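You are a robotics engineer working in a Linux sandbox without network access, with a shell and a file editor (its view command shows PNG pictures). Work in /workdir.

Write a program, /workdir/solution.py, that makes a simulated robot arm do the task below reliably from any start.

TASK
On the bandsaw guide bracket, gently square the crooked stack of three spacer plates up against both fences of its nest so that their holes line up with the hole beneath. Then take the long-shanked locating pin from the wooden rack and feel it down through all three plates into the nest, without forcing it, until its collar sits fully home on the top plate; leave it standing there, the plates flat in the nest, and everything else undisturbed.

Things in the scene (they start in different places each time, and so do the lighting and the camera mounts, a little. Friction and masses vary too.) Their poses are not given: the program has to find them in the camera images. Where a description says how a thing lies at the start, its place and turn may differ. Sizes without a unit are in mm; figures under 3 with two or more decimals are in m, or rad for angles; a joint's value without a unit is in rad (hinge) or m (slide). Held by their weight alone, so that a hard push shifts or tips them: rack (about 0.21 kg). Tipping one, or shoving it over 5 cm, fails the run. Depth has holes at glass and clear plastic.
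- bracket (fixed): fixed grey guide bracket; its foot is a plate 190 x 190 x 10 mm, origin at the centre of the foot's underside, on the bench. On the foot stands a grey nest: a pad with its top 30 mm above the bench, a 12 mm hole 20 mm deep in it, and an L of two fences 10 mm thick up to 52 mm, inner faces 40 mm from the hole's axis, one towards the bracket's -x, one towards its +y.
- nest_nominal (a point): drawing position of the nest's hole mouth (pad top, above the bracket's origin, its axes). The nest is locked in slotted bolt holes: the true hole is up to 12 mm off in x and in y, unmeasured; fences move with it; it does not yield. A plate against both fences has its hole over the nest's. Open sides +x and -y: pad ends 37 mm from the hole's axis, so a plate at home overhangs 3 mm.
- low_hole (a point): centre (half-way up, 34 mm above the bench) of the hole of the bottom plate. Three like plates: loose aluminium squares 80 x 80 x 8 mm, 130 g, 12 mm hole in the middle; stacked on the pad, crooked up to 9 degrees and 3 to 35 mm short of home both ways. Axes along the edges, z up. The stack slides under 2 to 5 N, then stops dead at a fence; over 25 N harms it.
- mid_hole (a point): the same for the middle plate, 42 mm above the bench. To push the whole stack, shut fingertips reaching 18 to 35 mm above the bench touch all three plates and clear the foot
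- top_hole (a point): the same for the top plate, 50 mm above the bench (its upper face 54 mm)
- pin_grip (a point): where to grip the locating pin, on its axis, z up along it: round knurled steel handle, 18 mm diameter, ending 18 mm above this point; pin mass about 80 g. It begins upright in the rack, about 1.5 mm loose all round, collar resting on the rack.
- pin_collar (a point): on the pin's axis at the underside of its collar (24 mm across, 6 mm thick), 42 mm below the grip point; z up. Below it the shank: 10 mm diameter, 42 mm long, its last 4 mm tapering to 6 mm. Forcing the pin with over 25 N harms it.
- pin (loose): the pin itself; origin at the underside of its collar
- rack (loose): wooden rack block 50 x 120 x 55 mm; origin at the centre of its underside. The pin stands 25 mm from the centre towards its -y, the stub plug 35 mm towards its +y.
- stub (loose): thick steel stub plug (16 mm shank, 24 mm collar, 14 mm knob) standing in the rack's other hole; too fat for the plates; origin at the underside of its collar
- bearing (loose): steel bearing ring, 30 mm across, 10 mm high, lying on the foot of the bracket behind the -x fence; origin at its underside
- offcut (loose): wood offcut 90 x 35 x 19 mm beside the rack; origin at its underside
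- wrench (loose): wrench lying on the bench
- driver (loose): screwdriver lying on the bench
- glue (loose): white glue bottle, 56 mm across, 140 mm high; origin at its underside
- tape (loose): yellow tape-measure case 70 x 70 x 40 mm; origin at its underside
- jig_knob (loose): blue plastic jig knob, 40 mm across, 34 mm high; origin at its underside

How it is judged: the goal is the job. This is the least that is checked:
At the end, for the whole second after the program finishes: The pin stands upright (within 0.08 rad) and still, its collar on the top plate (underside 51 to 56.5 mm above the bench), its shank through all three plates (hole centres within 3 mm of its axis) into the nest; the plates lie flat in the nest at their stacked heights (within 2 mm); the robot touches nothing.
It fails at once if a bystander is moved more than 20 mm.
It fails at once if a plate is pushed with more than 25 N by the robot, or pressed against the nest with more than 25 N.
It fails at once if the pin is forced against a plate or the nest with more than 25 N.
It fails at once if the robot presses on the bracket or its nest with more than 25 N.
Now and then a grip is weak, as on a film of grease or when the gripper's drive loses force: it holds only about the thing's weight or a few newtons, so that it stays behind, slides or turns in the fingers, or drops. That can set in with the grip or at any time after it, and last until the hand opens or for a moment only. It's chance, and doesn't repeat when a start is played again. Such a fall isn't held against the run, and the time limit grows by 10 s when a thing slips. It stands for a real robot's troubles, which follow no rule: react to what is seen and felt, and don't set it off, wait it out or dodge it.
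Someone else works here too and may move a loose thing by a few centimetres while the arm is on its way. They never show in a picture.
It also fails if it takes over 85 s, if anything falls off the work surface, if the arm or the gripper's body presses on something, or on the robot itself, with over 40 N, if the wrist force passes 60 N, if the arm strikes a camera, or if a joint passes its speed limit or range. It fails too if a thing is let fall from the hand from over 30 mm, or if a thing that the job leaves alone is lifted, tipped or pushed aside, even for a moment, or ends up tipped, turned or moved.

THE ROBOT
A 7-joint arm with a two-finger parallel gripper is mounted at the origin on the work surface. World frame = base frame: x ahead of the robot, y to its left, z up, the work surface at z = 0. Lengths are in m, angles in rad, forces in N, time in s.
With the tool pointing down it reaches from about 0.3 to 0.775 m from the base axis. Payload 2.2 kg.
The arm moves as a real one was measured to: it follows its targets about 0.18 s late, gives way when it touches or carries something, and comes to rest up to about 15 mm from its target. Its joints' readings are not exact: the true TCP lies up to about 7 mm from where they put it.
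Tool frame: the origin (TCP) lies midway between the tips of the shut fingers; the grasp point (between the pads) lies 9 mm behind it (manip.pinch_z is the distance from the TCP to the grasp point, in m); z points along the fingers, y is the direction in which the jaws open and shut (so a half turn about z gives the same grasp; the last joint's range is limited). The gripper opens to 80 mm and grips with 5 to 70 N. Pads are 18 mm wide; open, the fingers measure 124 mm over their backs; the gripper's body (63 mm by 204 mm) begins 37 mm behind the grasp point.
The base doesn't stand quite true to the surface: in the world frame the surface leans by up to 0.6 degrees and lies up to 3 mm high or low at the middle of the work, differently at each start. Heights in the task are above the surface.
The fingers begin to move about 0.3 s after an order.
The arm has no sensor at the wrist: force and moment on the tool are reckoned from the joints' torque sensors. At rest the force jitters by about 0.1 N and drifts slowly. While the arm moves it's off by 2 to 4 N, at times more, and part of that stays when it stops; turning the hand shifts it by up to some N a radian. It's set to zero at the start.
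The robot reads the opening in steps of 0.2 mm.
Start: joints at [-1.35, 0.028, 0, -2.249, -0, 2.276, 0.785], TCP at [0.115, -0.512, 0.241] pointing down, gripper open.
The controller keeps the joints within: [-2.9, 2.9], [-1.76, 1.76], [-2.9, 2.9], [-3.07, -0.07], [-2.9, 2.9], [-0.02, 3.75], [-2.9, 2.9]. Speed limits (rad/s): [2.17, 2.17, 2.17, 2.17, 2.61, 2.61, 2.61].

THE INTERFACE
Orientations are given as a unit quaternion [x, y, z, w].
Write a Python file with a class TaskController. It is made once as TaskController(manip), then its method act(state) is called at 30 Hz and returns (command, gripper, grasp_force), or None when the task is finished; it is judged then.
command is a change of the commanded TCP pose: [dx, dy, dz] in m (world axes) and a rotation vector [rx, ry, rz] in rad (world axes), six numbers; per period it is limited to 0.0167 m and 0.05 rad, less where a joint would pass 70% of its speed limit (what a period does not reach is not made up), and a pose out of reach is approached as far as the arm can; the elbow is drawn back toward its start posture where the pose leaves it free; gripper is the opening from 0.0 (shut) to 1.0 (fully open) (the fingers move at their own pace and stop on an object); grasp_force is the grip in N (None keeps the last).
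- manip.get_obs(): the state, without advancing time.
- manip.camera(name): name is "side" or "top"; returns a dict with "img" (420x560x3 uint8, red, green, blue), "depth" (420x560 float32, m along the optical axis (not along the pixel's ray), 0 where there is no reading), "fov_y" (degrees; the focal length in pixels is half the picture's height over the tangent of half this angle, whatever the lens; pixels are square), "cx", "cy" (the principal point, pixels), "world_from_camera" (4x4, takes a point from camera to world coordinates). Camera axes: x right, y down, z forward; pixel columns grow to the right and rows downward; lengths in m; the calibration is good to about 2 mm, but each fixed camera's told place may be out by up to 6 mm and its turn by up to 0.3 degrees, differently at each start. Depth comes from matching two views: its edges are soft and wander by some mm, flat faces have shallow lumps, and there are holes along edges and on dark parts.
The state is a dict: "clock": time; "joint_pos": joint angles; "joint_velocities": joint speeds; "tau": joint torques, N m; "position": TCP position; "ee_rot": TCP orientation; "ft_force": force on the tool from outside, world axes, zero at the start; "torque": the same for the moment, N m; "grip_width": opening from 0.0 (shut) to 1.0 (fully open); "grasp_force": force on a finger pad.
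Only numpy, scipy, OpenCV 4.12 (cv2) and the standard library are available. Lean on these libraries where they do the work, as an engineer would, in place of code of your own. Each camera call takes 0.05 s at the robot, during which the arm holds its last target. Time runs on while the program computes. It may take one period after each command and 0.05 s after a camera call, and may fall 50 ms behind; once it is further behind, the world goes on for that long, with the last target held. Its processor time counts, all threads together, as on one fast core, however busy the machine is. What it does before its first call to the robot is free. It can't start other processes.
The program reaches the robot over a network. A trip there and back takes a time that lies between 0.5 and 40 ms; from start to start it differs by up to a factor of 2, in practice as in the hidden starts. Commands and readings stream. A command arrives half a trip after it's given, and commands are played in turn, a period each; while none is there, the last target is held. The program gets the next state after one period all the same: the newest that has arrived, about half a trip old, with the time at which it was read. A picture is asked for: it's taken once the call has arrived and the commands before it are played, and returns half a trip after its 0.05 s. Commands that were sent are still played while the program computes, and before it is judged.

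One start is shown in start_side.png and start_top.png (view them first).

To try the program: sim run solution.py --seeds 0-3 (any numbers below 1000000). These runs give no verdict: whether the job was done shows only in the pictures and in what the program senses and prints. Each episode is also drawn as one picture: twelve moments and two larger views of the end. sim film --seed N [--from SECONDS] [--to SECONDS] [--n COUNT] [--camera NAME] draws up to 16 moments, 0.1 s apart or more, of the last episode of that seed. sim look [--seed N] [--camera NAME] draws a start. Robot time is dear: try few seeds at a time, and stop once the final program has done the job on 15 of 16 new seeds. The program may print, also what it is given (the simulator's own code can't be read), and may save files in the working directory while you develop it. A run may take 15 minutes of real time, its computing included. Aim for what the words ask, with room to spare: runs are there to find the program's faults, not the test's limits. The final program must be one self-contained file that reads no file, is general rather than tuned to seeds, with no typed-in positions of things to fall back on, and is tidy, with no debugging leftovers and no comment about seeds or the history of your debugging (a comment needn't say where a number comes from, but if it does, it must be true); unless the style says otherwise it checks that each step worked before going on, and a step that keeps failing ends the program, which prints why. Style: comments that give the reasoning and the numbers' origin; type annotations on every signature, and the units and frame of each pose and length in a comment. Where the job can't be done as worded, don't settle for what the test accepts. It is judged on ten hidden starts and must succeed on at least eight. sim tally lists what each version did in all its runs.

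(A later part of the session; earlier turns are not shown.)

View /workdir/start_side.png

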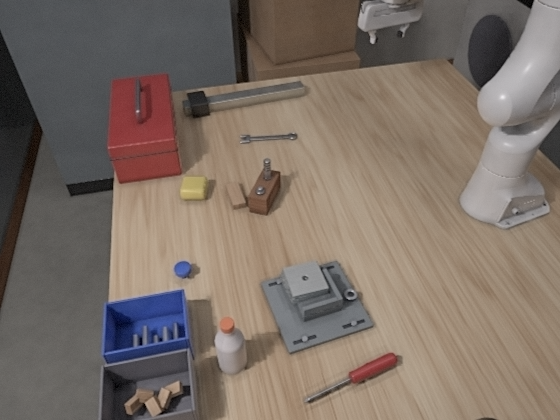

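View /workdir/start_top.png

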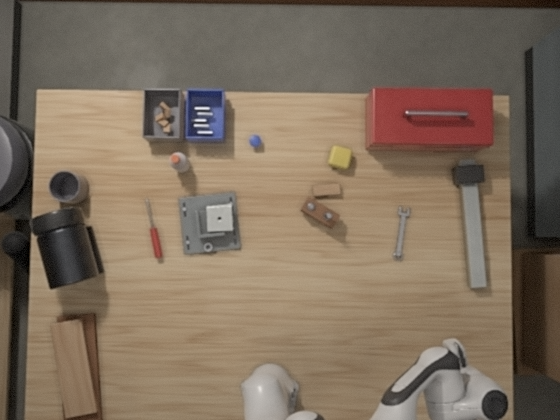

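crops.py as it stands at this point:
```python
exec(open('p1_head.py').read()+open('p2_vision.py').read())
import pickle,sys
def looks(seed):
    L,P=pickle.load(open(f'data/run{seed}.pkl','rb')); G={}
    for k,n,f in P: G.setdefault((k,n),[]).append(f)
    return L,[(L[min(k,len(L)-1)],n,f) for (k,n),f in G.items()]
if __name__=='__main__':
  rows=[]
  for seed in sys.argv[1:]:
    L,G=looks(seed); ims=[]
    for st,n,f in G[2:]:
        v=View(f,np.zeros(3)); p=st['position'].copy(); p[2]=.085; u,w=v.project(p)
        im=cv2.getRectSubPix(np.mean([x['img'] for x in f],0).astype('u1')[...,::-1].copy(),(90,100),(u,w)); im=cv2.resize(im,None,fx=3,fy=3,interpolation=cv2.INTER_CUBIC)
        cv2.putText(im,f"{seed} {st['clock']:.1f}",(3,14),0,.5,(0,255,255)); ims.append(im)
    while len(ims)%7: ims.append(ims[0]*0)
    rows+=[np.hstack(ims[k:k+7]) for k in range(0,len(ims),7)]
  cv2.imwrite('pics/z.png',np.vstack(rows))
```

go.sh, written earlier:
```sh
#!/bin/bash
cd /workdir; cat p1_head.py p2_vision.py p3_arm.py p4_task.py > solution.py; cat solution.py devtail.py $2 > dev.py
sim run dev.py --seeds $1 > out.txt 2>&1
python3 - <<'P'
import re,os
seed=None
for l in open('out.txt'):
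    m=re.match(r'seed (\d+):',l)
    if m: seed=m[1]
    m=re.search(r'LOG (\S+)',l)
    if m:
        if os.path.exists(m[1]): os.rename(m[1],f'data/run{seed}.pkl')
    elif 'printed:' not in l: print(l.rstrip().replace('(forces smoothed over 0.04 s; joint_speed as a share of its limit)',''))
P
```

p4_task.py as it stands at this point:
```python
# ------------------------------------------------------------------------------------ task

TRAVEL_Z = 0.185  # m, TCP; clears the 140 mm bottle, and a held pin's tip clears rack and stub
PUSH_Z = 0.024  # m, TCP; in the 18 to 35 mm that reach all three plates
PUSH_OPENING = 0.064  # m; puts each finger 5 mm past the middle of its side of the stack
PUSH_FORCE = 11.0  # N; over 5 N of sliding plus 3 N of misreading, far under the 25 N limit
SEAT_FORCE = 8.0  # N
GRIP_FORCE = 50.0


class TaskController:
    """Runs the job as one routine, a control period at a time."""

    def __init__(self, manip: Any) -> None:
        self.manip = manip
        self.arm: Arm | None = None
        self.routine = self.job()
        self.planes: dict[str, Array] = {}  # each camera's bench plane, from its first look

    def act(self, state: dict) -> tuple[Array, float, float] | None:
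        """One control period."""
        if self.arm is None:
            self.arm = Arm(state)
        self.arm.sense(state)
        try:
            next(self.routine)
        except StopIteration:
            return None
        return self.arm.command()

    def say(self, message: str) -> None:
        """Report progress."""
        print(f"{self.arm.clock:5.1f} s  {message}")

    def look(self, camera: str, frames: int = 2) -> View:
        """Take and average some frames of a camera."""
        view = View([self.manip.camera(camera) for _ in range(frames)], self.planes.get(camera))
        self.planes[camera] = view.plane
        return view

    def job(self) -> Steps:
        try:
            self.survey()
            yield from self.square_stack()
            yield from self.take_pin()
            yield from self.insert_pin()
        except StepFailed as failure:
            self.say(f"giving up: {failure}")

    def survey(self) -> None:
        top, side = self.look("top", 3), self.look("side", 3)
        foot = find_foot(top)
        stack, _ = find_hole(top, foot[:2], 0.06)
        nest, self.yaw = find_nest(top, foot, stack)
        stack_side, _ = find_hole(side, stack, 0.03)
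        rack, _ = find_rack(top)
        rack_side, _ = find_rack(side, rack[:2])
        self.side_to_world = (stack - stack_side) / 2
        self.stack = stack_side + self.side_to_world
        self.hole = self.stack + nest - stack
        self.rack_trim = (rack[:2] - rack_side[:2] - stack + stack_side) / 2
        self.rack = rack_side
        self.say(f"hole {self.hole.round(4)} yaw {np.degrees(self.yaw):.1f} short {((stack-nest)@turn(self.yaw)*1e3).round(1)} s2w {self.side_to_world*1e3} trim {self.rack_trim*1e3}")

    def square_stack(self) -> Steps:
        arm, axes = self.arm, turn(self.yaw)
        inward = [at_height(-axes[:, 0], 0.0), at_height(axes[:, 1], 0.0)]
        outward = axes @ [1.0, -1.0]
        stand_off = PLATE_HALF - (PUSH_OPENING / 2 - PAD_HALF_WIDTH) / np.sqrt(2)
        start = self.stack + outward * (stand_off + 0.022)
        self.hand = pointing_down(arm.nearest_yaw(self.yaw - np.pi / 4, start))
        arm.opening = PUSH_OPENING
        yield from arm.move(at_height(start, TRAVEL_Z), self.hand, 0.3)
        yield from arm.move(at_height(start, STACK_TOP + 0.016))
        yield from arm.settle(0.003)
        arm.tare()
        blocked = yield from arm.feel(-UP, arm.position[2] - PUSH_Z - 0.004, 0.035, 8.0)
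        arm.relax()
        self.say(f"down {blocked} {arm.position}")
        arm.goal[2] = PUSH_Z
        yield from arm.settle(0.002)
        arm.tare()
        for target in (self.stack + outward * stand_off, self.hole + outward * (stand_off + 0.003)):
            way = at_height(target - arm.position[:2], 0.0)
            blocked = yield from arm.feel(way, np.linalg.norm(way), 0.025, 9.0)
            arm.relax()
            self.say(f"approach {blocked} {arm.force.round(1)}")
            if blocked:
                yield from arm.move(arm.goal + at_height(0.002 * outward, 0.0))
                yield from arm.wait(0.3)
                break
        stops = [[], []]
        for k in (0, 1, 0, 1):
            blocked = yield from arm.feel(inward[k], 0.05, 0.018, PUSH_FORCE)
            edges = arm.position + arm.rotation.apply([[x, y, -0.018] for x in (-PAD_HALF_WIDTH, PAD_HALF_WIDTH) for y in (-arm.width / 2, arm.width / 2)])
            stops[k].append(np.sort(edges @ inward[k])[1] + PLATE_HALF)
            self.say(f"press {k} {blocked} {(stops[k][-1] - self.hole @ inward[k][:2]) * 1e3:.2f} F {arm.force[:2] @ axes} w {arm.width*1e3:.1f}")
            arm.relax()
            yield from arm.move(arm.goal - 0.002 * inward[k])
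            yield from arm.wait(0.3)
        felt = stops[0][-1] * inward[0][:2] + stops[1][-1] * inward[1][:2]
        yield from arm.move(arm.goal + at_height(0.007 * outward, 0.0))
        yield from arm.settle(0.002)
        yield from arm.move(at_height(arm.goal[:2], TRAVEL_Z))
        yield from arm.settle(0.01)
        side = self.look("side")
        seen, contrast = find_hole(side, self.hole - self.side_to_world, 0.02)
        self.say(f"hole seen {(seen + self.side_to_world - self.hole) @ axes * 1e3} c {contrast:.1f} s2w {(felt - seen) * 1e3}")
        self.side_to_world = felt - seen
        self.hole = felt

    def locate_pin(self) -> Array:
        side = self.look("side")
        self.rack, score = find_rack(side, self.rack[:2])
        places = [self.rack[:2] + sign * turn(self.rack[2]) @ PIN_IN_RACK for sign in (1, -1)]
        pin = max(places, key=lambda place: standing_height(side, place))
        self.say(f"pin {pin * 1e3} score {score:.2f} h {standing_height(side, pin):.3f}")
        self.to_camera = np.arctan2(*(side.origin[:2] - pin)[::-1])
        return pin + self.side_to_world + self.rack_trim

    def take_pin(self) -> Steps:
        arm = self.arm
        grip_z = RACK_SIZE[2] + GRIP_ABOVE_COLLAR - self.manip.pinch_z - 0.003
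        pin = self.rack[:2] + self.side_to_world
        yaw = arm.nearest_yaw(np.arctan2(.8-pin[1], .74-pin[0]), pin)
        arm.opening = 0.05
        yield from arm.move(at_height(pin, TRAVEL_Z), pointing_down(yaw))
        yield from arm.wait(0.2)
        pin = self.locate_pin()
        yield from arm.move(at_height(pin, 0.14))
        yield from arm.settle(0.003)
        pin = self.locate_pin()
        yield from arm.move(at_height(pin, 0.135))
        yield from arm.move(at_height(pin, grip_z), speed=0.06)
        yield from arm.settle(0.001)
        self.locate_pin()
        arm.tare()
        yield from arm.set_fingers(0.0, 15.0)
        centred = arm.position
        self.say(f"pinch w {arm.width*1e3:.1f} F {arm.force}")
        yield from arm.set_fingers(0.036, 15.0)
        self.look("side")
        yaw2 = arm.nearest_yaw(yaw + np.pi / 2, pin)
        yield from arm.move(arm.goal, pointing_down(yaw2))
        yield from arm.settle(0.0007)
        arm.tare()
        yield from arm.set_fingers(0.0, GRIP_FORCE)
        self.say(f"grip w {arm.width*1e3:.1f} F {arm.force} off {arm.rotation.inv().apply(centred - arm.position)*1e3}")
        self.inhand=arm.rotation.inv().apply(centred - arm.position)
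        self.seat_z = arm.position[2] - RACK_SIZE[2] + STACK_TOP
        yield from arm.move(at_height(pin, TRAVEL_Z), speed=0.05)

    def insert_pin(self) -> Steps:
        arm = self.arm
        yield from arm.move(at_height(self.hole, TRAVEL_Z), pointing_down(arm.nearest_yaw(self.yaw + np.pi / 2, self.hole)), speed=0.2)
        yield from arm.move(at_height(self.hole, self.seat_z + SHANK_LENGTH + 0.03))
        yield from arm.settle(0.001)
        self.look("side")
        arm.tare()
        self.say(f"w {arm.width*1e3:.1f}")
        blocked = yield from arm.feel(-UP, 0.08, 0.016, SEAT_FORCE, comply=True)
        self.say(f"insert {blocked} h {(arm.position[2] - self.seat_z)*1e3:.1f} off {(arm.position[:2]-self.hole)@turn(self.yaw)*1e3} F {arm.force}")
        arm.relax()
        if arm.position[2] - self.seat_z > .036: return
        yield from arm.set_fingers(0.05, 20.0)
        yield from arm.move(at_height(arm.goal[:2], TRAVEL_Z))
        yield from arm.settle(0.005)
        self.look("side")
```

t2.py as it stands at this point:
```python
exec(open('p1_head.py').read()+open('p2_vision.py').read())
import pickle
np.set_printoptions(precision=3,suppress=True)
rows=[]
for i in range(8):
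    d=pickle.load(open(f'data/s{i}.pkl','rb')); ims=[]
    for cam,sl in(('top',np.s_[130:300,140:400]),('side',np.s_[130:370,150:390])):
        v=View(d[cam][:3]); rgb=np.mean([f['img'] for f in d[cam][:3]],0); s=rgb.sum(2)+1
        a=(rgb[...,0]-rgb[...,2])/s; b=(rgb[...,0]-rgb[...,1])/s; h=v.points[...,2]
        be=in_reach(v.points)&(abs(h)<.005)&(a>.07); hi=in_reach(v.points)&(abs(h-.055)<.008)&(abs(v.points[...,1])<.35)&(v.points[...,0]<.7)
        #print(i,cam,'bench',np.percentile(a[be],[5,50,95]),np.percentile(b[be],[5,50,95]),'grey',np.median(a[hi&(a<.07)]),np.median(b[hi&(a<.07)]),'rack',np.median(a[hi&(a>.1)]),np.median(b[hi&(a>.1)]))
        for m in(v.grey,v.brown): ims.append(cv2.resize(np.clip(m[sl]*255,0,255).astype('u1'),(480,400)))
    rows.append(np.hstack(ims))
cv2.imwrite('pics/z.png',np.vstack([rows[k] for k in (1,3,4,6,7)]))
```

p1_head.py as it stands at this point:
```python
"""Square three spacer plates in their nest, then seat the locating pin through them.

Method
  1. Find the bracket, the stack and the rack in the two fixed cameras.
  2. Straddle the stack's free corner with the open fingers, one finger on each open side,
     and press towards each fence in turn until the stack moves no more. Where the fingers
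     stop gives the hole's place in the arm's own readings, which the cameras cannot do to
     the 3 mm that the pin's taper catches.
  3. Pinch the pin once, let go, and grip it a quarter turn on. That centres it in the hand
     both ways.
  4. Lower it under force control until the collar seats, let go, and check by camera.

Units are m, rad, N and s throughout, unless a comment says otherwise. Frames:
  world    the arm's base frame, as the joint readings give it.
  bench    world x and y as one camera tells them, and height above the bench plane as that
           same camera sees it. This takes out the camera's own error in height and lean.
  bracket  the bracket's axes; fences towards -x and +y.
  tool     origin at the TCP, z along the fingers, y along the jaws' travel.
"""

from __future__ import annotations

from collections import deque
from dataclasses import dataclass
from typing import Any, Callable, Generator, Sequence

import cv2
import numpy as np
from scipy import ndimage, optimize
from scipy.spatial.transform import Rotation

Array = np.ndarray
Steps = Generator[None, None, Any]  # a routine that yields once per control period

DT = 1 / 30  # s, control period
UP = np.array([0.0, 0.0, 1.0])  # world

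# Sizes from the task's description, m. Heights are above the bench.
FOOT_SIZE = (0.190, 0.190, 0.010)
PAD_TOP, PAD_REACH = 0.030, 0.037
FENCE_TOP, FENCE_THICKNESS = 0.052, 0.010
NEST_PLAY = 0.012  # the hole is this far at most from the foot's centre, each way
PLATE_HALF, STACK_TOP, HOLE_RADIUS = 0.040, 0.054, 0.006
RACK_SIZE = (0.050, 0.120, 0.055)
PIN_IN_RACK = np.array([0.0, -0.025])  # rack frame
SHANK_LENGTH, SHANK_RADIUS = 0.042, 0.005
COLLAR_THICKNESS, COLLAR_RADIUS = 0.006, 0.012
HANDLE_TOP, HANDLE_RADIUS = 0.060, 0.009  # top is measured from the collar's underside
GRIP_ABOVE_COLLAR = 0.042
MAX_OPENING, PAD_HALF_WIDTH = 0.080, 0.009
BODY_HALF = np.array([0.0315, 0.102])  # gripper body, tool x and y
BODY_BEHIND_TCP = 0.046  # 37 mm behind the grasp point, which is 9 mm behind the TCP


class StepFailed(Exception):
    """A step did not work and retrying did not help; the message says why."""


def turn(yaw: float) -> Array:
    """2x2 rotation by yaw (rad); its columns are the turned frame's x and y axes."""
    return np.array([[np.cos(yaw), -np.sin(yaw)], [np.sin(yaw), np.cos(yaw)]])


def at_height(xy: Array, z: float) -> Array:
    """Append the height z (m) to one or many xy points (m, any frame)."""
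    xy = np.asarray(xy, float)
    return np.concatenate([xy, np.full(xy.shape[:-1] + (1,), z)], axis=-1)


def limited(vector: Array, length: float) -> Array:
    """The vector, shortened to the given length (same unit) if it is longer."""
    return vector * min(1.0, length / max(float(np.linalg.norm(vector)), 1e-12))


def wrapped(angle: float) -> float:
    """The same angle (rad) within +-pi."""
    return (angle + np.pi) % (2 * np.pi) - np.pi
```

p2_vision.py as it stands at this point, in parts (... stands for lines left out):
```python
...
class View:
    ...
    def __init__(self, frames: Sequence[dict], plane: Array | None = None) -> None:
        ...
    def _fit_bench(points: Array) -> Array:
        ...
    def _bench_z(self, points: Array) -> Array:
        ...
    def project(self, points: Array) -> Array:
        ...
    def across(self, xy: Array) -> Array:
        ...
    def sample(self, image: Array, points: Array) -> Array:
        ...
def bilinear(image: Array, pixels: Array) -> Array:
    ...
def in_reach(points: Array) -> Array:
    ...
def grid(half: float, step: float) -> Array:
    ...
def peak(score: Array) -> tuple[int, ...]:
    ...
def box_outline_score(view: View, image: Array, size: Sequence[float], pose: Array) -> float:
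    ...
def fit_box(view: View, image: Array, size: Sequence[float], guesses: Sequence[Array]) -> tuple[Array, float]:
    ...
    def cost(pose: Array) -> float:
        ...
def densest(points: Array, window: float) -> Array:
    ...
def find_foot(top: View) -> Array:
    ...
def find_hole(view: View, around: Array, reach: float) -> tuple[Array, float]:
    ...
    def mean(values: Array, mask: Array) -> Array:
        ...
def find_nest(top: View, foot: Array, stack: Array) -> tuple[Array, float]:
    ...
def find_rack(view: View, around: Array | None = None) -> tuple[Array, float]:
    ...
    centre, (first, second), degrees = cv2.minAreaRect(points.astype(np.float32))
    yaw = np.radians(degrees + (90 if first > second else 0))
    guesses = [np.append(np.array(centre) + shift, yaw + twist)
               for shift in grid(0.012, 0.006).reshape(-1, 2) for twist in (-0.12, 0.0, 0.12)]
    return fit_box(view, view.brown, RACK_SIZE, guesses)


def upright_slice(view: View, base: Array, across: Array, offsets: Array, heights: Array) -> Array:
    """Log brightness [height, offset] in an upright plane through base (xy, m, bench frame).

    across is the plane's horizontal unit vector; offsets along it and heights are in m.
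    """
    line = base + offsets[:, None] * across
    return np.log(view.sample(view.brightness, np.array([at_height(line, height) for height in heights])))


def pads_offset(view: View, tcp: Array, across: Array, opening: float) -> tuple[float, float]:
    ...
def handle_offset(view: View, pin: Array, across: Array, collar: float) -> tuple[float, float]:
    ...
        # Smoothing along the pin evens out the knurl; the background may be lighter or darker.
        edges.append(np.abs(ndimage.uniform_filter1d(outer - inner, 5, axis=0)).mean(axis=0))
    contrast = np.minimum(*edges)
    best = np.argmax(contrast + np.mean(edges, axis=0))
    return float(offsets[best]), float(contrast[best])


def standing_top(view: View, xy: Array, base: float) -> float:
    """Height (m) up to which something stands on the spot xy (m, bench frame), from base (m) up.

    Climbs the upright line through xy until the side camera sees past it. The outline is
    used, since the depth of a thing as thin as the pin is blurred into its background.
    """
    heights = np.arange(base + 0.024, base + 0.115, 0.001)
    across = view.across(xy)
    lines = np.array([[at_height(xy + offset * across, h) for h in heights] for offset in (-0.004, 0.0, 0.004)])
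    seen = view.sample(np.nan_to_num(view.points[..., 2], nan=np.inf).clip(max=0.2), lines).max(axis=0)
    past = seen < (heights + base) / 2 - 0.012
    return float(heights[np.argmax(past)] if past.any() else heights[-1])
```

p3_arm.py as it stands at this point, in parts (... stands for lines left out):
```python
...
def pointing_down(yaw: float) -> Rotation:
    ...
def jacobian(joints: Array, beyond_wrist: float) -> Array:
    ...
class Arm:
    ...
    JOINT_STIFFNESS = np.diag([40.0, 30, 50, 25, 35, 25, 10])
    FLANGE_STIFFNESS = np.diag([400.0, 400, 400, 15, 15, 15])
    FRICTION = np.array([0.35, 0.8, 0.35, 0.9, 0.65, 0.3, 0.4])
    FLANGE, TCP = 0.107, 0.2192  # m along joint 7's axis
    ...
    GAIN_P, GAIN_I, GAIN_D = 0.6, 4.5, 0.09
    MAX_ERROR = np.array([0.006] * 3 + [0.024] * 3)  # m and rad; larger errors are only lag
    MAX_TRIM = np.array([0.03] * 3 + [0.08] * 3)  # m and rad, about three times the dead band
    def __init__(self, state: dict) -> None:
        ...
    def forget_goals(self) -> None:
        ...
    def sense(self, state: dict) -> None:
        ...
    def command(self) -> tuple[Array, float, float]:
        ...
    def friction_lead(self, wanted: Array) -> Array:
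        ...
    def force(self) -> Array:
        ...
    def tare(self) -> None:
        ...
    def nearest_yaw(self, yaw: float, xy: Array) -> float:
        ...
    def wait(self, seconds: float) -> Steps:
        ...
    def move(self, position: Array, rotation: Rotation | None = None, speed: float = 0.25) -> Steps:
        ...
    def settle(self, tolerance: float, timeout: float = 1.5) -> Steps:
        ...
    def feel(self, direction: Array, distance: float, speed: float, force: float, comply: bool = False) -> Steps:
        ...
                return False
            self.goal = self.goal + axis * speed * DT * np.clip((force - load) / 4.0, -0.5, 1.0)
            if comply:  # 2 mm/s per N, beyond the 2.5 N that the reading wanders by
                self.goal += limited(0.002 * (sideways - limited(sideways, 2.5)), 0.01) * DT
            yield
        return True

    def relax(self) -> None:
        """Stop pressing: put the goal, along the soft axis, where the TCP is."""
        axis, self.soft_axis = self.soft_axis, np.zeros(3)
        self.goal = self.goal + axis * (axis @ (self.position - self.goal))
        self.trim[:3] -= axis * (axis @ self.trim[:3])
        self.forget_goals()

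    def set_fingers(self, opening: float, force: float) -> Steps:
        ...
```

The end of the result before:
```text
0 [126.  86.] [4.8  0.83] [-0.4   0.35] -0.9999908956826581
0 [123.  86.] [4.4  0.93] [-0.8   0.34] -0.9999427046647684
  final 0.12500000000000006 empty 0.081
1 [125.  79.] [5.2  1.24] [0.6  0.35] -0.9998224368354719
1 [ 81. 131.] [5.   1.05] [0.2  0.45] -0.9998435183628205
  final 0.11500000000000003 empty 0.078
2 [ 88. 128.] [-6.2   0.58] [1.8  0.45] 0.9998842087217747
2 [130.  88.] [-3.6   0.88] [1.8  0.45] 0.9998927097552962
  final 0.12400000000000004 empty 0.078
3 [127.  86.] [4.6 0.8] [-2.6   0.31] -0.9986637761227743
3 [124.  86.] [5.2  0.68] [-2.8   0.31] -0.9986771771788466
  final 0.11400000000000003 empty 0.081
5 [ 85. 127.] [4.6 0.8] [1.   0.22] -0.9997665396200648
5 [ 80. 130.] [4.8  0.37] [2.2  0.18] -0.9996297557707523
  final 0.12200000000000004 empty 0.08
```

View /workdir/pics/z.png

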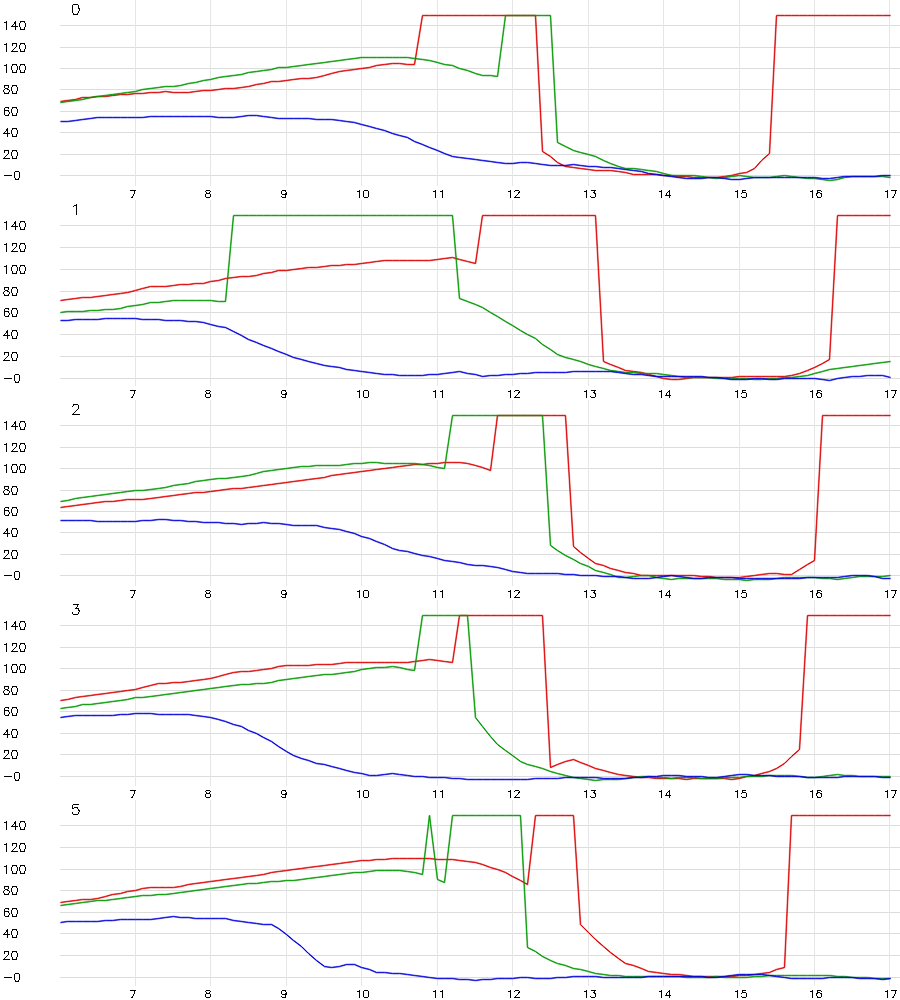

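```bash
cd /workdir; cat > t4.py <<'E'
from crops import *
for seed in (0,1,2,3,5):
    L,G=looks(seed); print(seed,[(round(st['clock']),round(np.degrees(np.arctan2(*Rotation.from_quat(st['ee_rot']).apply([1,0,0])[1::-1])))) for st,n,f in G[2:]])
    pl=View(G[1][2]).plane
    st,n,f=G[-1]; v=View(f,pl); p=st['position']; a=v.across(p[:2]); print('   final',np.round(pads_offset(v,p,a,st['grip_width']*.08),4),a@Rotation.from_quat(st['ee_rot']).apply([0,1,0])[:2])
L,pics=pickle.load(open('data/dyn.pkl','rb'))
for st,f,_ in pics[3:5]:
    v=View(f); p=st['position']; a=v.across(p[:2]); y=Rotation.from_quat(st['ee_rot']).apply([0,1,0])[:2]; print(p,pads_offset(v,p,y,st['grip_width']*.08),a@y)
E
python3 t4.py
```

```text
0 [(18, -67), (22, 74), (22, 74), (24, 73), (26, 73), (44, 68), (51, 67)]
   final [0.0062 1.465 ] -0.9993149029155137
1 [(18, -25), (21, 68), (22, 68), (24, 68), (25, 68), (34, -69), (41, -70)]
   final [-0.0038  0.1146] 0.8490533409194061
2 [(18, -64), (19, -100), (21, -100), (23, -100), (24, -100), (42, 71), (49, 71)]
   final [-0.002   0.7866] -0.9966151286427085
3 [(16, -41), (19, 78), (19, 78), (21, 78), (23, 78), (41, 94), (48, 93)]
   final [0.0066 0.0169] -0.9289801925149389
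5 [(18, -55), (21, 70), (22, 70), (24, 70), (26, 70), (43, 80), (51, 80)]
   final [0.003  0.5459] -0.9990523033502788
[0.45096259 0.00267007 0.16395207] (-0.003800000000000074, 0.5572943091392517) -0.9552955865872554
[0.39615789 0.24656973 0.1221093 ] (-0.005600000000000063, 0.4634014070034027) -0.8590170972206471
```

```bash
cd /workdir; cat > p4_task.py <<'E'
# ------------------------------------------------------------------------------------ task

TRAVEL_Z = 0.185  # m, TCP; clears the bottle, and a held pin clears the stub even if it slid
PUSH_HEIGHT = 0.026  # m, fingertips above the bench: the middle of the 18 to 35 mm that work
PUSH_FORCE = 11.0  # N; above 5 N of sliding plus 3 N of misreading, far below the 25 N limit
TOUCH_FORCE = 8.0  # N; stands out from the reading's wander of up to 4 N
GRIP_FORCE = 50.0  # N; keeps the pin from turning when its shank is pressed sideways
PIN_OPENING = 0.050  # m; leaves 16 mm on each side of the handle
BODY_MARGIN = 0.012  # m to keep from bystanders; covers what cameras and arm disagree by


class PinLost(Exception):
    """The pin is no longer between the fingers, or is not where it was to be picked up."""


@dataclass
class Stance:
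    """How the hand is held to push the stack towards one fence."""

    yaw: float  # rad, of tool x in the bracket frame
    opening: float  # m
    toucher: Array  # m, bracket frame: from the TCP to the finger edge that touches the plates


def straddling() -> list[Stance]:
    """Stances for the -x and the +y fence: open fingers astride the stack's free corner.

    One hand pose serves both, and each finger keeps the stack from slewing while the other
    pushes. At 64 mm the inner edges of the pads meet the sides 5 mm past their middles.
    """
    opening = 0.064
    return [Stance(-np.pi / 4, opening, turn(-np.pi / 4) @ [-PAD_HALF_WIDTH, side * opening / 2]) for side in (1, -1)]


def shut() -> list[Stance]:
    """The same with the narrow side of the shut fingers: slower, but needs less room."""
    return [Stance(0.0, 0.0, np.array([-PAD_HALF_WIDTH, 0.0])), Stance(np.pi / 2, 0.0, np.array([0.0, PAD_HALF_WIDTH]))]


INWARD = np.array([[-1.0, 0.0], [0.0, 1.0]])  # bracket frame: towards the -x and the +y fence


class TaskController:
    """Runs the job as one routine, a control period at a time."""

    def __init__(self, manip: Any) -> None:
        self.manip = manip
        self.arm: Arm | None = None
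        self.routine = self.job()
        self.planes: dict[str, Array] = {}  # each camera's bench plane, from its first look
        self.holding = False

    def act(self, state: dict) -> tuple[Array, float, float] | None:
        """One control period."""
        if self.arm is None:
            self.arm = Arm(state)
        self.arm.sense(state)
        try:
            if self.holding and self.arm.width < 0.013:  # the handle reads 17 to 18 mm
                self.holding = False
                self.routine.throw(PinLost("the pin slipped out of the fingers"))
            else:
                next(self.routine)
        except StopIteration:
            return None
        return self.arm.command()

    def job(self) -> Steps:
        """The whole task."""
        try:
            self.survey()
            yield from self.square_stack()
            yield from self.place_pin()
            self.say("done: the pin is home")
        except StepFailed as failure:
            self.say(f"giving up: {failure}")

    # -- helpers

    def say(self, message: str) -> None:
        """Report progress."""
        print(f"{self.arm.clock:5.1f} s  {message}")

    def look(self, camera: str, frames: int = 2) -> View:
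        """Take and average some frames of a camera."""
        view = View([self.manip.camera(camera) for _ in range(frames)], self.planes.get(camera))
        self.planes[camera] = view.plane
        return view

    def over(self, xy: Array, height: float) -> Array:
        """The world point (m) that lies height (m) above the bench at xy (m, world)."""
        return at_height(xy, height + self.bench @ at_height(xy, 1.0))

    def room(self, xy: Array, yaw: float, height: float) -> float:
        """Gap (m) between the gripper's body and the bystanders, for a hand pointing down.

        xy (m, world) and height (m above the bench) are the TCP's; yaw (rad) is that of tool x.
        """
        tall = self.obstacles[self.obstacles[:, 2] > height + BODY_BEHIND_TCP - 0.008]
        beyond = np.abs((tall[:, :2] - xy) @ turn(yaw)) - BODY_HALF
        gaps = np.linalg.norm(beyond.clip(min=0), axis=1) + beyond.max(axis=1).clip(max=0)
        return float(gaps.min(initial=1.0))

    def roomy_yaw(self, xy: Array, yaw: float, height: float, twists: Sequence[float]) -> float:
        """The first yaw + twist (rad) that leaves the body room at xy, else the roomiest; as room()."""
        best = max(twists, key=lambda twist: min(self.room(xy, yaw + twist, height), BODY_MARGIN))
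        return self.arm.nearest_yaw(yaw + best, xy)

    def rise(self) -> Steps:
        """Go straight up to travel height."""
        yield from self.arm.move(at_height(self.arm.goal[:2], TRAVEL_Z))

    # -- looking

    def survey(self) -> None:
        """Find everything while the arm is still out of the pictures."""
        top, side = self.look("top", 3), self.look("side", 3)
        self.first_views = top, side
        self.foot = find_foot(top)
        stack, contrast = find_hole(top, self.foot[:2], 0.06)
        if contrast < 2:
            raise StepFailed("the top plate's hole is not in the top picture")
        nest, self.yaw = find_nest(top, self.foot, stack)  # yaw: rad, of the bracket in the world
        stack_side, _ = find_hole(side, stack, 0.03)
        rack, _ = find_rack(top)
        self.rack, _ = find_rack(side, rack[:2])  # the side camera's bench frame

        # The two cameras err independently, so their mean is the best guess at the world until
        # the arm has touched something. The shifts (m) take each bench frame to the world.
        self.bench = (top.plane + side.plane) / 2
        self.side_shift = (stack - stack_side) / 2
        self.top_shift = -self.side_shift
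        self.rack_shift = (rack[:2] - self.rack[:2]) / 2 - self.side_shift  # extra, out at the rack
        self.stack = stack + self.top_shift  # m, world
        self.hole = nest + self.top_shift  # m, world
        self.side_camera = side.origin[:2]  # m, world

        # What the gripper's body must keep clear of (m; world xy, height). Depth blurs the thin
        # pin and stub away, so the rack's middle line stands in for them.
        points = top.points[(top.points[..., 2] > 0.06) & (top.points[..., 2] < 0.3)]
        points = points[np.linalg.norm(points[:, :2] - (stack + nest) / 2, axis=1) > 0.09]
        pin = max(pin_places(rack), key=lambda place: standing_top(side, place + self.rack[:2] - rack[:2], RACK_SIZE[2]))
        stub = rack[:2] + (pin - rack[:2]) * STUB_IN_RACK / PIN_IN_RACK
        ring = grid(0.008, 0.008).reshape(-1, 2)
        points = points[np.linalg.norm(points[:, :2] - pin, axis=1) > 0.025]
        self.obstacles = np.vstack([points, at_height(stub + ring, RACK_SIZE[2] + 0.020), at_height(pin + ring, RACK_SIZE[2] + HANDLE_TOP)])
        self.obstacles[:, :2] += self.top_shift
        self.say(f"nest at {self.hole.round(3)}, turned {np.degrees(self.yaw):.0f} deg; stack "
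                 f"{((self.hole - self.stack) @ turn(self.yaw) @ INWARD * 1000).round()} mm short")

    # -- squaring the stack

    def push_place(self, stance: Stance, fence: int, centre: Array, gap: float) -> Array:
        """TCP (xy, m, world) with the finger gap (m) off the side of a stack at centre (m, world)."""
        offset = -INWARD[fence] * (PLATE_HALF + gap + stance.toucher @ INWARD[fence])
        if stance.opening > 0:  # astride the corner, the other finger keeps the same gap
            offset = offset.sum() * (1 if fence == 0 else -1) * np.array([1.0, -1.0])
        return centre + turn(self.yaw) @ offset

    def push_room(self, stance: Stance, fence: int, gap: float) -> float:
        """Least gap (m) between the body and the bystanders over a push that starts gap (m) off."""
        places = [self.push_place(stance, fence, self.stack, gap), self.push_place(stance, fence, self.stack, 0.0),
                  self.push_place(stance, fence, self.hole, 0.006)]
        return min(self.room(place, self.yaw + stance.yaw, PUSH_HEIGHT) for place in places)

    def lower_beside(self, stance: Stance, fence: int, centre: Array) -> Steps:
        """Bring the fingers down next to the stack whose centre is given (xy, m, world)."""
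        arm = self.arm
        # Start 18 mm off; where a bystander is close, share the room evenly with it.
        gap = np.clip((self.push_room(stance, fence, 0.018) + 0.018) / 2, 0.011, 0.018)
        for _ in range(3):
            place = self.push_place(stance, fence, centre, gap)
            arm.opening = stance.opening
            yield from arm.move(at_height(place, TRAVEL_Z), pointing_down(arm.nearest_yaw(self.yaw + stance.yaw, place)), 0.28)
            yield from arm.wait(0.2)
            yield from arm.move(self.over(place, STACK_TOP + 0.018))
            yield from arm.settle(0.003)
            if (yield from arm.descend(self.over(place, PUSH_HEIGHT)[2], TOUCH_FORCE)):
                return
            if arm.position[2] < self.over(place, PAD_TOP + 0.003)[2]:
                return  # as good as down
            self.say("the fingers landed on something; trying further out")
            gap += 0.008
            yield from self.rise()
        raise StepFailed("cannot get the fingers down beside the stack")

    def press(self, stance: Stance, fence: int) -> Steps:
        """Push until the stack stops dead; return its centre along the push (m, world)."""
        arm, inward = self.arm, at_height(turn(self.yaw) @ INWARD[fence], 0.0)
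        # The stack is 35 mm short at most, and the fingers start 35 mm from it at most.
        stopped = yield from arm.feel(inward, 0.075, 0.018, PUSH_FORCE)
        # The plates meet the finger some 18 mm above its tip, where any lean of the hand counts.
        lean = arm.rotation * arm.goal_rot.inv()
        edge = arm.position + lean.apply(at_height(turn(self.yaw) @ stance.toucher, 0.018))
        arm.relax()
        yield from arm.move(arm.goal - 0.002 * inward)
        yield from arm.wait(0.3)
        if not stopped:
            raise StepFailed("the push met no fence")
        return edge @ inward + PLATE_HALF

    def push_home(self) -> Steps:
        """Press towards the fences in turn until nothing moves; return the hole as felt (m, world)."""
        arm, inward = self.arm, INWARD @ turn(self.yaw).T  # rows: world directions
        rooms = [min(self.push_room(stance, fence, 0.018) for fence, stance in enumerate(pair))
                 for pair in (straddling(), shut())]
        astride = rooms[0] > min(BODY_MARGIN, rooms[1])
        self.say(f"DBG rooms {np.array(rooms)*1e3} astride {astride}")
        stances = straddling() if astride else shut()
        # Begin where it is further short: the stack overhangs the pad most on that side.
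        fence = int(np.argmax(inward @ (self.hole - self.stack)))
        centre = inward @ self.stack  # m along each push
        if astride:
            yield from self.lower_beside(stances[0], 0, self.stack)
            # Close in on the corner, then carry the stack most of the way in one stroke.
            for target, gap in ((self.stack, 0.0), (self.hole, 0.004)):
                way = at_height(self.push_place(stances[0], 0, target, gap) - arm.position[:2], 0.0)
                stopped = yield from arm.feel(way, np.linalg.norm(way), 0.025, PUSH_FORCE - 2)
                arm.relax()
                if stopped:
                    yield from arm.move(arm.goal - at_height(0.002 * inward.sum(axis=0), 0.0))
                    yield from arm.wait(0.3)
                    break
        for count in range(7):
            if not astride:
                yield from self.lower_beside(stances[fence], fence, centre @ inward)
            stop = yield from self.press(stances[fence], fence)
            moved, centre[fence] = stop - centre[fence], stop
            self.say(f"DBG press {fence} {moved*1e3:.1f}")
            # A stop that repeats after the other fence was pressed means that both are met.
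            home = count >= (3 if astride else 2) and abs(moved) < 0.0008
            if home or not astride:
                away = inward.sum(axis=0) if astride else inward[fence]
                yield from arm.move(arm.goal - at_height(0.005 * away, 0.0))
                yield from arm.wait(0.3)
                yield from self.rise()
            if home:
                return centre @ inward
            fence = 1 - fence
        raise StepFailed("the stack does not come to rest against both fences")

    def square_stack(self) -> Steps:
        """Push the stack home, check it by camera, and tie the cameras to the arm there."""
        for _ in range(2):
            felt = yield from self.push_home()
            yield from self.arm.wait(0.3)
            seen, contrast = find_hole(self.look("side"), felt - self.side_shift, 0.022)
            miss = (seen + self.side_shift - self.hole) @ turn(self.yaw)
            self.say(f"DBG hole contrast {contrast:.1f} miss {miss*1e3} shift change {(felt - seen - self.side_shift)*1e3}")
            # The fences were placed from coarse depth, so this only catches a stack stuck well short.
            if contrast < 2 or np.abs(miss).max() < 0.016:
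                change = felt - seen - self.side_shift if contrast >= 2 else np.zeros(2)
                self.side_shift, self.top_shift = self.side_shift + change, self.top_shift + change
                self.hole = felt
                self.say(f"stack squared; hole felt at {felt.round(4)}")
                return
            self.say("the stack stopped short of the nest's corner; pushing again")
            self.stack = seen + self.side_shift
        raise StepFailed("the stack sticks short of the nest's corner")

    # -- taking the pin

    def pin_in_rack(self, view: View) -> Array:
        """Where the pin stands in the rack now (xy, m, the side camera's bench frame)."""
        self.rack, score = find_rack(view, self.rack[:2])
        places = pin_places(self.rack)
        tops = [standing_top(view, place, RACK_SIZE[2]) for place in places]
        self.say(f"DBG rack {self.rack*[1e3,1e3,57.3]} {score:.2f} tops {np.array(tops)*1e3}")
        if max(tops) < STANDING:
            raise PinLost("the pin is not in the rack")
        return places[int(np.argmax(tops))]

    def aim_at_pin(self) -> Steps:
        """Hover over the pin in the rack; return its place (xy, m, world) and the yaw facing the camera.

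        Across the line of sight, pin and pads are measured in one picture, so that the errors
        of camera and arm cancel. The rack is looked for afresh each time: it may be moved.
        """
        arm = self.arm
        pin, height = self.rack[:2] + self.side_shift + self.rack_shift, TRAVEL_Z
        arm.opening = PIN_OPENING
        for _ in range(5):
            sight = self.side_camera - pin
            yaw = arm.nearest_yaw(np.arctan2(sight[1], sight[0]), pin)
            yield from arm.move(at_height(pin, height), pointing_down(yaw))
            yield from arm.settle(0.002)
            view = self.look("side", 3)
            tcp = np.array(self.manip.get_obs()["position"])
            seen = self.pin_in_rack(view)
            across = view.across(seen)
            pin = seen + self.side_shift + self.rack_shift
            pads, pads_contrast = pads_offset(view, tcp - self.over(self.side_shift, 0.0) * [1, 1, 0] - self.over(pin, 0.0)[2] * UP, across, arm.width)
            handle, handle_contrast = handle_offset(view, seen, across, RACK_SIZE[2])
            self.say(f"DBG pads {pads*1e3:.1f} {pads_contrast:.2f} handle {handle*1e3:.1f} {handle_contrast:.2f}")
            if handle_contrast > 0.1:
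                pin = pin + handle * across
            if pads_contrast > 0.2:
                pin = pin - (pads + self.rack_shift @ across) * across
            if height < TRAVEL_Z and np.linalg.norm(pin - tcp[:2]) < 0.008:
                return pin, yaw
            height = self.over(pin, RACK_SIZE[2] + HANDLE_TOP + 0.030)[2]
        raise StepFailed("the pin's place in the pictures does not settle")

    def rack_moved(self) -> bool:
        """Whether the rack has been moved since it was last found. The hand may hide part of it."""
        view = self.look("side")
        try:
            pose, score = find_rack(view, self.rack[:2])
        except StepFailed:
            return False
        before = box_outline_score(view, view.brown, RACK_SIZE, self.rack)
        self.say(f"DBG moved? {(pose-self.rack)*[1e3,1e3,57.3]} {score:.2f} {before:.2f}")
        return np.linalg.norm(pose[:2] - self.rack[:2]) > 0.008 and score > 1.5 * before + 0.03

    def grip(self) -> Steps:
        """Close on the handle and check that it is there."""
        yield from self.arm.set_fingers(0.0, GRIP_FORCE)
        self.say(f"DBG grip {self.arm.width*1e3:.1f} {(self.arm.position-self.arm.goal)*1e3}")
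        if not 0.015 < self.arm.width < 0.021:
            raise PinLost(f"the fingers closed to {self.arm.width * 1000:.0f} mm, not on the handle")
        self.holding = True

    def take_from_rack(self) -> Steps:
        """Draw the pin out of the rack, centred in the hand."""
        arm = self.arm
        height = RACK_SIZE[2] + GRIP_ABOVE_COLLAR - self.manip.pinch_z
        for _ in range(3):
            pin, yaw = yield from self.aim_at_pin()
            # A quarter turn puts the jaws along the line of sight, where the camera is unsure
            # and their closing centres the pin instead.
            yaw = self.roomy_yaw(pin, yaw + np.pi / 2, height, (0.0, 0.3, -0.3, 0.6, -0.6))
            yield from arm.move(self.over(pin, RACK_SIZE[2] + HANDLE_TOP + 0.016), pointing_down(yaw))
            yield from arm.settle(0.002)
            if not self.rack_moved():
                down = yield from arm.descend(self.over(pin, height)[2], TOUCH_FORCE)
                if down and not self.rack_moved():
                    break
            self.say("the pin is not between the fingers as planned; looking again")
            yield from self.rise()
        else:
            raise StepFailed("cannot get the fingers round the pin")
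        yield from arm.settle(0.0008)
        before = arm.position
        yield from self.grip()
        aside = arm.rotation.inv().apply(at_height(pin - (before + arm.position)[:2] / 2, 0.0))[0]
        self.collar = np.array([aside, 0.0, arm.position[2] - self.over(pin, RACK_SIZE[2])[2]])  # m, tool frame
        yield from arm.move(at_height(arm.goal[:2], TRAVEL_Z), speed=0.06)

    # -- seating the pin

    def tcp_for(self, xy: Array, height: float) -> Array:
        """TCP (m, world) that puts the held pin's collar at xy (m, world), height (m) above the bench."""
        return self.over(xy, height) - self.arm.goal_rot.apply(self.collar)

    def collar_lift(self) -> float:
        """How far (m) the held pin's collar is above the top plate, going by the arm's readings."""
        return float(self.arm.position[2] - self.tcp_for(self.hole, STACK_TOP)[2])

    def feel_in(self) -> Steps:
        """Lower the pin at the hole until it is held up; return collar_lift() there."""
        arm = self.arm
        # Stay 30 mm high until lined up: the pin may have slid down by up to 27 mm unnoticed.
        yield from arm.move(self.tcp_for(self.hole, STACK_TOP + SHANK_LENGTH + 0.030))
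        yield from arm.settle(0.001)
        arm.tare()
        # Going 8 mm past home allows for the error in height, and ends if the fingers only slide.
        stopped = yield from arm.feel(-UP, self.collar_lift() + 0.008, 0.016, TOUCH_FORCE, comply=True)
        lift = self.collar_lift()
        self.say(f"DBG in {stopped} lift {lift*1e3:.1f} off {arm.goal_rot.inv().apply(arm.position-self.tcp_for(self.hole, STACK_TOP))[:2]*1e3} F {arm.force} pad {arm.pad_force:.0f}")
        arm.relax()
        return lift

    def touch_sides(self, slid: float) -> Steps:
        """Find the hole as the held pin needs it, by touching the stack's open sides with the shank.

        slid (m) is how much lower than reckoned the pin may be hanging.
        """
        arm, inward = self.arm, INWARD @ turn(self.yaw).T
        reach = PLATE_HALF + SHANK_RADIUS
        clear = reach + 0.016
        height = STACK_TOP + SHANK_LENGTH + slid - 0.020  # the tip 20 mm down the stack's side
        yield from arm.move(self.tcp_for(self.hole - clear * inward[0], height + 0.04), speed=0.12)
        yield from arm.settle(0.003)
        if not (yield from arm.descend(self.tcp_for(self.hole, height)[2], TOUCH_FORCE)):
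            raise StepFailed("cannot lower the pin beside the stack")
        for fence in (0, 1):
            stopped = yield from arm.feel(at_height(inward[fence], 0.0), 0.034, 0.014, TOUCH_FORCE - 1)
            shank = (arm.position + arm.rotation.apply(self.collar))[:2]
            arm.relax()
            if not stopped:
                raise StepFailed("the pin's shank does not meet the stack")
            correction = (shank - self.hole) @ inward[fence] + reach
            self.say(f"DBG shank {correction*1e3:.1f}")
            self.hole = self.hole + correction * inward[fence]
            yield from arm.move(self.tcp_for(self.hole - clear * inward[fence], height))
            if fence == 0:  # round the free corner
                yield from arm.move(self.tcp_for(self.hole - clear * inward.sum(axis=0), height))
                yield from arm.move(self.tcp_for(self.hole - clear * inward[1], height))
                yield from arm.settle(0.003)
                arm.tare()
        yield from arm.move(self.tcp_for(self.hole - clear * inward[1], STACK_TOP + SHANK_LENGTH + 0.035))

    def insert(self) -> Steps:
        """Carry the held pin over, feel it in and let go; return whether it was felt to seat."""
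        arm = self.arm
        heading = arm.goal_rot.apply([1.0, 0.0, 0.0])
        yaw = self.roomy_yaw(self.hole, np.arctan2(heading[1], heading[0]), STACK_TOP + GRIP_ABOVE_COLLAR - self.manip.pinch_z,
                             (0.0, 0.5, -0.5, 1.0, -1.0, 1.5))
        yield from arm.move(at_height(self.hole, TRAVEL_Z), pointing_down(yaw), 0.2)
        for _ in range(3):
            lift = yield from self.feel_in()
            if lift < 0.029:  # further in than a slid pin can account for: through the top plate
                self.holding = False
                yield from arm.set_fingers(PIN_OPENING, GRIP_FORCE)
                return abs(lift) < 0.005
            self.say(f"the pin is held up {lift * 1000:.0f} mm high; finding the hole by touch")
            slid = max(lift - SHANK_LENGTH, 0.0)
            yield from arm.move(self.tcp_for(self.hole, STACK_TOP + SHANK_LENGTH + slid + 0.015), speed=0.05)
            yield from self.touch_sides(slid)
        raise StepFailed("the pin does not enter the hole")

    def stands_in_stack(self) -> Steps:
        """Lift the hand clear and look whether the pin stands at the hole."""
        yield from self.rise()
        sight = self.side_camera - self.hole
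        # Drawn back from the camera, the hand hides nothing and is not taken for the pin.
        yield from self.arm.move(at_height(self.hole - 0.05 * sight / np.linalg.norm(sight), TRAVEL_Z + 0.05))
        yield from self.arm.wait(0.3)
        top = standing_top(self.look("side"), self.hole - self.side_shift, STACK_TOP)
        self.say(f"DBG top {top*1e3:.0f}")
        return top > STANDING

    def press_pin_down(self) -> Steps:
        """Feel the standing pin's top with the shut fingers; return how far (m) it is from home."""
        arm = self.arm
        arm.opening = 0.0
        home = self.over(self.hole, STACK_TOP + HANDLE_TOP)
        yield from arm.move(home + (SHANK_LENGTH + 0.008) * UP)
        yield from arm.settle(0.0015)
        arm.tare()
        stopped = yield from arm.feel(-UP, SHANK_LENGTH + 0.020, 0.02, TOUCH_FORCE)
        lift = arm.position[2] - home[2]
        self.say(f"DBG pin top {lift*1e3:.1f}")
        arm.relax()
        yield from self.rise()
        if not stopped:
            raise PinLost("the pin's top is not over the hole")
        return lift

    def place_pin(self) -> Steps:
        """Get the pin home, starting over from wherever it is when it slips."""
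        arm = self.arm
        for _ in range(4):
            try:
                yield from self.take_from_rack()
                seated = yield from self.insert()
                if not (yield from self.stands_in_stack()):
                    raise PinLost("the pin does not stand in the stack")
                if seated or (yield from self.press_pin_down()) < 0.009:
                    return
            except PinLost as loss:
                self.say(str(loss))
                arm.relax()
                yield from arm.set_fingers(PIN_OPENING, GRIP_FORCE)
                yield from self.rise()
        raise StepFailed("the pin keeps getting away")
E
python3 - <<'E'
s=open('p1_head.py').read()
s=s.replace("PIN_IN_RACK = np.array([0.0, -0.025])  # rack frame","PIN_IN_RACK, STUB_IN_RACK = -0.025, 0.035  # along the rack's y")
open('p1_head.py','w').write(s)
s=open('p2_vision.py').read()
s=s.replace("def upright_slice",'''def pin_places(rack: Array) -> list[Array]:
    """The two places (xy, m) where the pin may be, the rack's pose being known up to a half turn."""
    return [rack[:2] + sign * PIN_IN_RACK * turn(rack[2])[:, 1] for sign in (1, -1)]


def upright_slice''').replace("def standing_top",'''# m; standing_top() read 114 to 131 mm on a standing pin, and under 90 mm without one.
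STANDING = 0.102


def standing_top''')
open('p2_vision.py','w').write(s)
s=open('p3_arm.py').read()
s=s.replace("    def relax(",'''    def descend(self, z: float, force: float) -> Steps:
        """Go straight down to z (m, world); stop and return False on meeting force (N) on the way."""
        self.tare()
        # The last 4 mm are left to the lag.
        blocked = yield from self.feel(-UP, self.position[2] - z - 0.004, 0.035, force)
        self.relax()
        self.goal[2] = self.position[2] + 0.002 if blocked else z
        yield from self.settle(0.002)
        if not blocked:
            self.tare()
        return not blocked

    def relax(''')
open('p3_arm.py','w').write(s)
E
./go.sh 0,3,4,133
```

```text
seed 0: ran (49.17 s, 0.16 s of it while the program computed)
  peaks : {'wrist_N': 10.52, 'joint_speed': 0.65}
      0.0 s  nest at [0.542 0.263], turned -22 deg; stack [ 9. 21.] mm short
      0.0 s  DBG rooms [61.267 31.075] astride True
     11.5 s  DBG press 1 14.8
     13.5 s  DBG press 0 5.6
     15.5 s  DBG press 1 0.4
     17.5 s  DBG press 0 0.2
     19.2 s  DBG hole contrast 10.0 miss [ 0.659 -5.194] shift change [ 2. -1.]
     19.2 s  stack squared; hole felt at [0.543 0.257]
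     22.4 s  DBG rack [ 463.753 -118.981   30.735] 0.66 tops [126.  85.]
     22.4 s  DBG pads -0.2 0.86 handle -0.2 0.35
     24.0 s  DBG rack [ 463.718 -118.774   30.715] 0.66 tops [126.  85.]
     24.0 s  DBG pads -0.4 0.95 handle -0.6 0.35
     26.1 s  DBG moved? [ 0.042 -0.152 -0.198] 0.67 0.67
     27.7 s  DBG moved? [-0.105 -0.179  0.004] 0.61 0.61
     29.4 s  DBG grip 17.0 [-1.118 -0.023  0.033]
     40.4 s  DBG in True lift -5.3 off [0.873 0.342] F [-1.501 -0.761  6.673] pad 50
     42.8 s  DBG top 125
     47.3 s  DBG pin top 7.9
     47.9 s  done: the pin is home
seed 3: ran (55.05 s, 0.27 s of it while the program computed)
  peaks : {'wrist_N': 9.95, 'joint_speed': 0.48}
      0.0 s  nest at [ 0.381 -0.197], turned 4 deg; stack [23. 16.] mm short
      0.0 s  DBG rooms [207.298 172.817] astride True
      9.0 s  DBG press 0 20.8
     11.1 s  DBG press 1 18.1
     12.4 s  DBG press 0 -0.0
     14.3 s  DBG press 1 0.1
     15.9 s  DBG hole contrast 4.6 miss [ 4.922 -0.841] shift change [-3.  3.]
     15.9 s  stack squared; hole felt at [ 0.383 -0.195]
     19.2 s  DBG rack [607.199 195.328   0.961] 0.35 tops [127.  85.]
     19.2 s  DBG pads 7.0 0.59 handle -2.6 0.29
     20.2 s  DBG rack [606.909 196.231   1.129] 0.36 tops [125.  85.]
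     20.2 s  DBG pads 6.2 0.50 handle -2.8 0.29
     22.3 s  DBG moved? [ -0.292  -0.806 180.275] 0.29 0.29
     23.8 s  DBG moved? [  0.866  -1.294 181.957] 0.27 0.26
     25.4 s  DBG grip 17.0 [ 0.272  0.237 -0.337]
     33.6 s  DBG in True lift 38.8 off [0.881 0.105] F [-0.851  1.543  6.512] pad 50
     33.6 s  the pin is held up 39 mm high; finding the hole by touch
     39.2 s  DBG shank 3.3
     43.4 s  DBG shank -1.2
     51.1 s  DBG in True lift -2.6 off [1.989 0.117] F [0.854 2.332 6.648] pad 50
     53.5 s  DBG top 119
     53.5 s  done: the pin is home
seed 4: ran (62.32 s, 0.2 s of it while the program computed)
  peaks : {'wrist_N': 11.02, 'joint_speed': 0.48}
      0.0 s  nest at [0.632 0.198], turned -19 deg; stack [36. 12.] mm short
      0.0 s  DBG rooms [70.894 11.904] astride True
     12.0 s  DBG press 0 24.2
     14.3 s  DBG press 1 11.6
     15.7 s  DBG press 0 -0.2
     17.6 s  DBG press 1 0.0
     19.2 s  DBG hole contrast 7.3 miss [13.88  -3.306] shift change [-1.  3.]
     19.2 s  stack squared; hole felt at [0.643 0.193]
     21.8 s  DBG rack [ 643.919 -213.787  143.94 ] 0.49 tops [ 79. 124.]
     21.8 s  DBG pads 3.8 1.01 handle -0.0 0.29
     23.1 s  DBG rack [ 643.798 -213.917  143.965] 0.51 tops [ 81. 124.]
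     23.1 s  DBG pads 4.6 0.79 handle -0.2 0.41
     25.1 s  DBG moved? [-0.231 -0.379 -0.026] 0.51 0.50
     26.7 s  DBG moved? [-0.391 -0.857 -0.052] 0.42 0.42
     27.9 s  DBG grip 17.5 [-0.053 -1.224  0.852]
     36.4 s  DBG in True lift 39.8 off [ 0.602 -0.015] F [-0.025  0.202  6.588] pad 48
     36.4 s  the pin is held up 40 mm high; finding the hole by touch
     41.8 s  DBG shank -7.3
     45.8 s  DBG shank 0.6
     52.3 s  DBG in True lift 24.1 off [ 0.979 -0.169] F [ 1.165 -0.562  6.629] pad 50
     54.6 s  DBG top 78
     54.6 s  the pin does not stand in the stack
     58.4 s  DBG rack [ 644.17  -212.486  142.758] 0.51 tops [80. 79.]
     58.4 s  the pin is not in the rack
     59.3 s  DBG rack [ 644.183 -212.138  142.844] 0.51 tops [81. 79.]
     59.3 s  the pin is not in the rack
     60.2 s  DBG rack [ 644.112 -212.198  142.995] 0.52 tops [79. 88.]
     60.2 s  the pin is not in the rack
     61.0 s  giving up: the pin keeps getting away
seed 133: ran (53.51 s, 0.23 s of it while the program computed)
  peaks : {'wrist_N': 9.77, 'joint_speed': 0.49}
      0.0 s  nest at [0.578 0.27 ], turned 3 deg; stack [23. 31.] mm short
      0.0 s  DBG rooms [-25.863   0.206] astride False
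     10.7 s  DBG press 1 27.0
     19.7 s  DBG press 0 16.7
     27.9 s  DBG press 1 0.0
     29.5 s  DBG hole contrast 10.7 miss [ 2.18  -3.129] shift change [ 4. -1.]
     29.5 s  stack squared; hole felt at [0.584 0.266]
     32.1 s  DBG rack [ 542.558 -220.661  177.789] 0.58 tops [ 79. 122.]
     32.1 s  DBG pads -0.8 0.40 handle -0.0 0.32
     33.7 s  DBG rack [ 542.524 -220.585  177.724] 0.59 tops [ 79. 125.]
     33.7 s  DBG pads -2.0 0.53 handle -0.2 0.33
     35.8 s  DBG moved? [-0.167 -0.215 -0.148] 0.58 0.58
     37.4 s  DBG moved? [-0.241 -0.107 -0.199] 0.54 0.53
     38.6 s  DBG grip 17.0 [-0.244 -0.591 -0.07 ]
     49.6 s  DBG in True lift 0.6 off [-0.56  -0.122] F [-1.185  0.775  6.571] pad 50
     52.0 s  DBG top 125
     52.0 s  done: the pin is home
seed 0 drawn, picture: /workdir/pics/film_20_0.png
seed 3 drawn, picture: /workdir/pics/film_20_3.png
seed 4 drawn, picture: /workdir/pics/film_20_4.png
seed 133 drawn, picture: /workdir/pics/film_20_133.png
4 run
```

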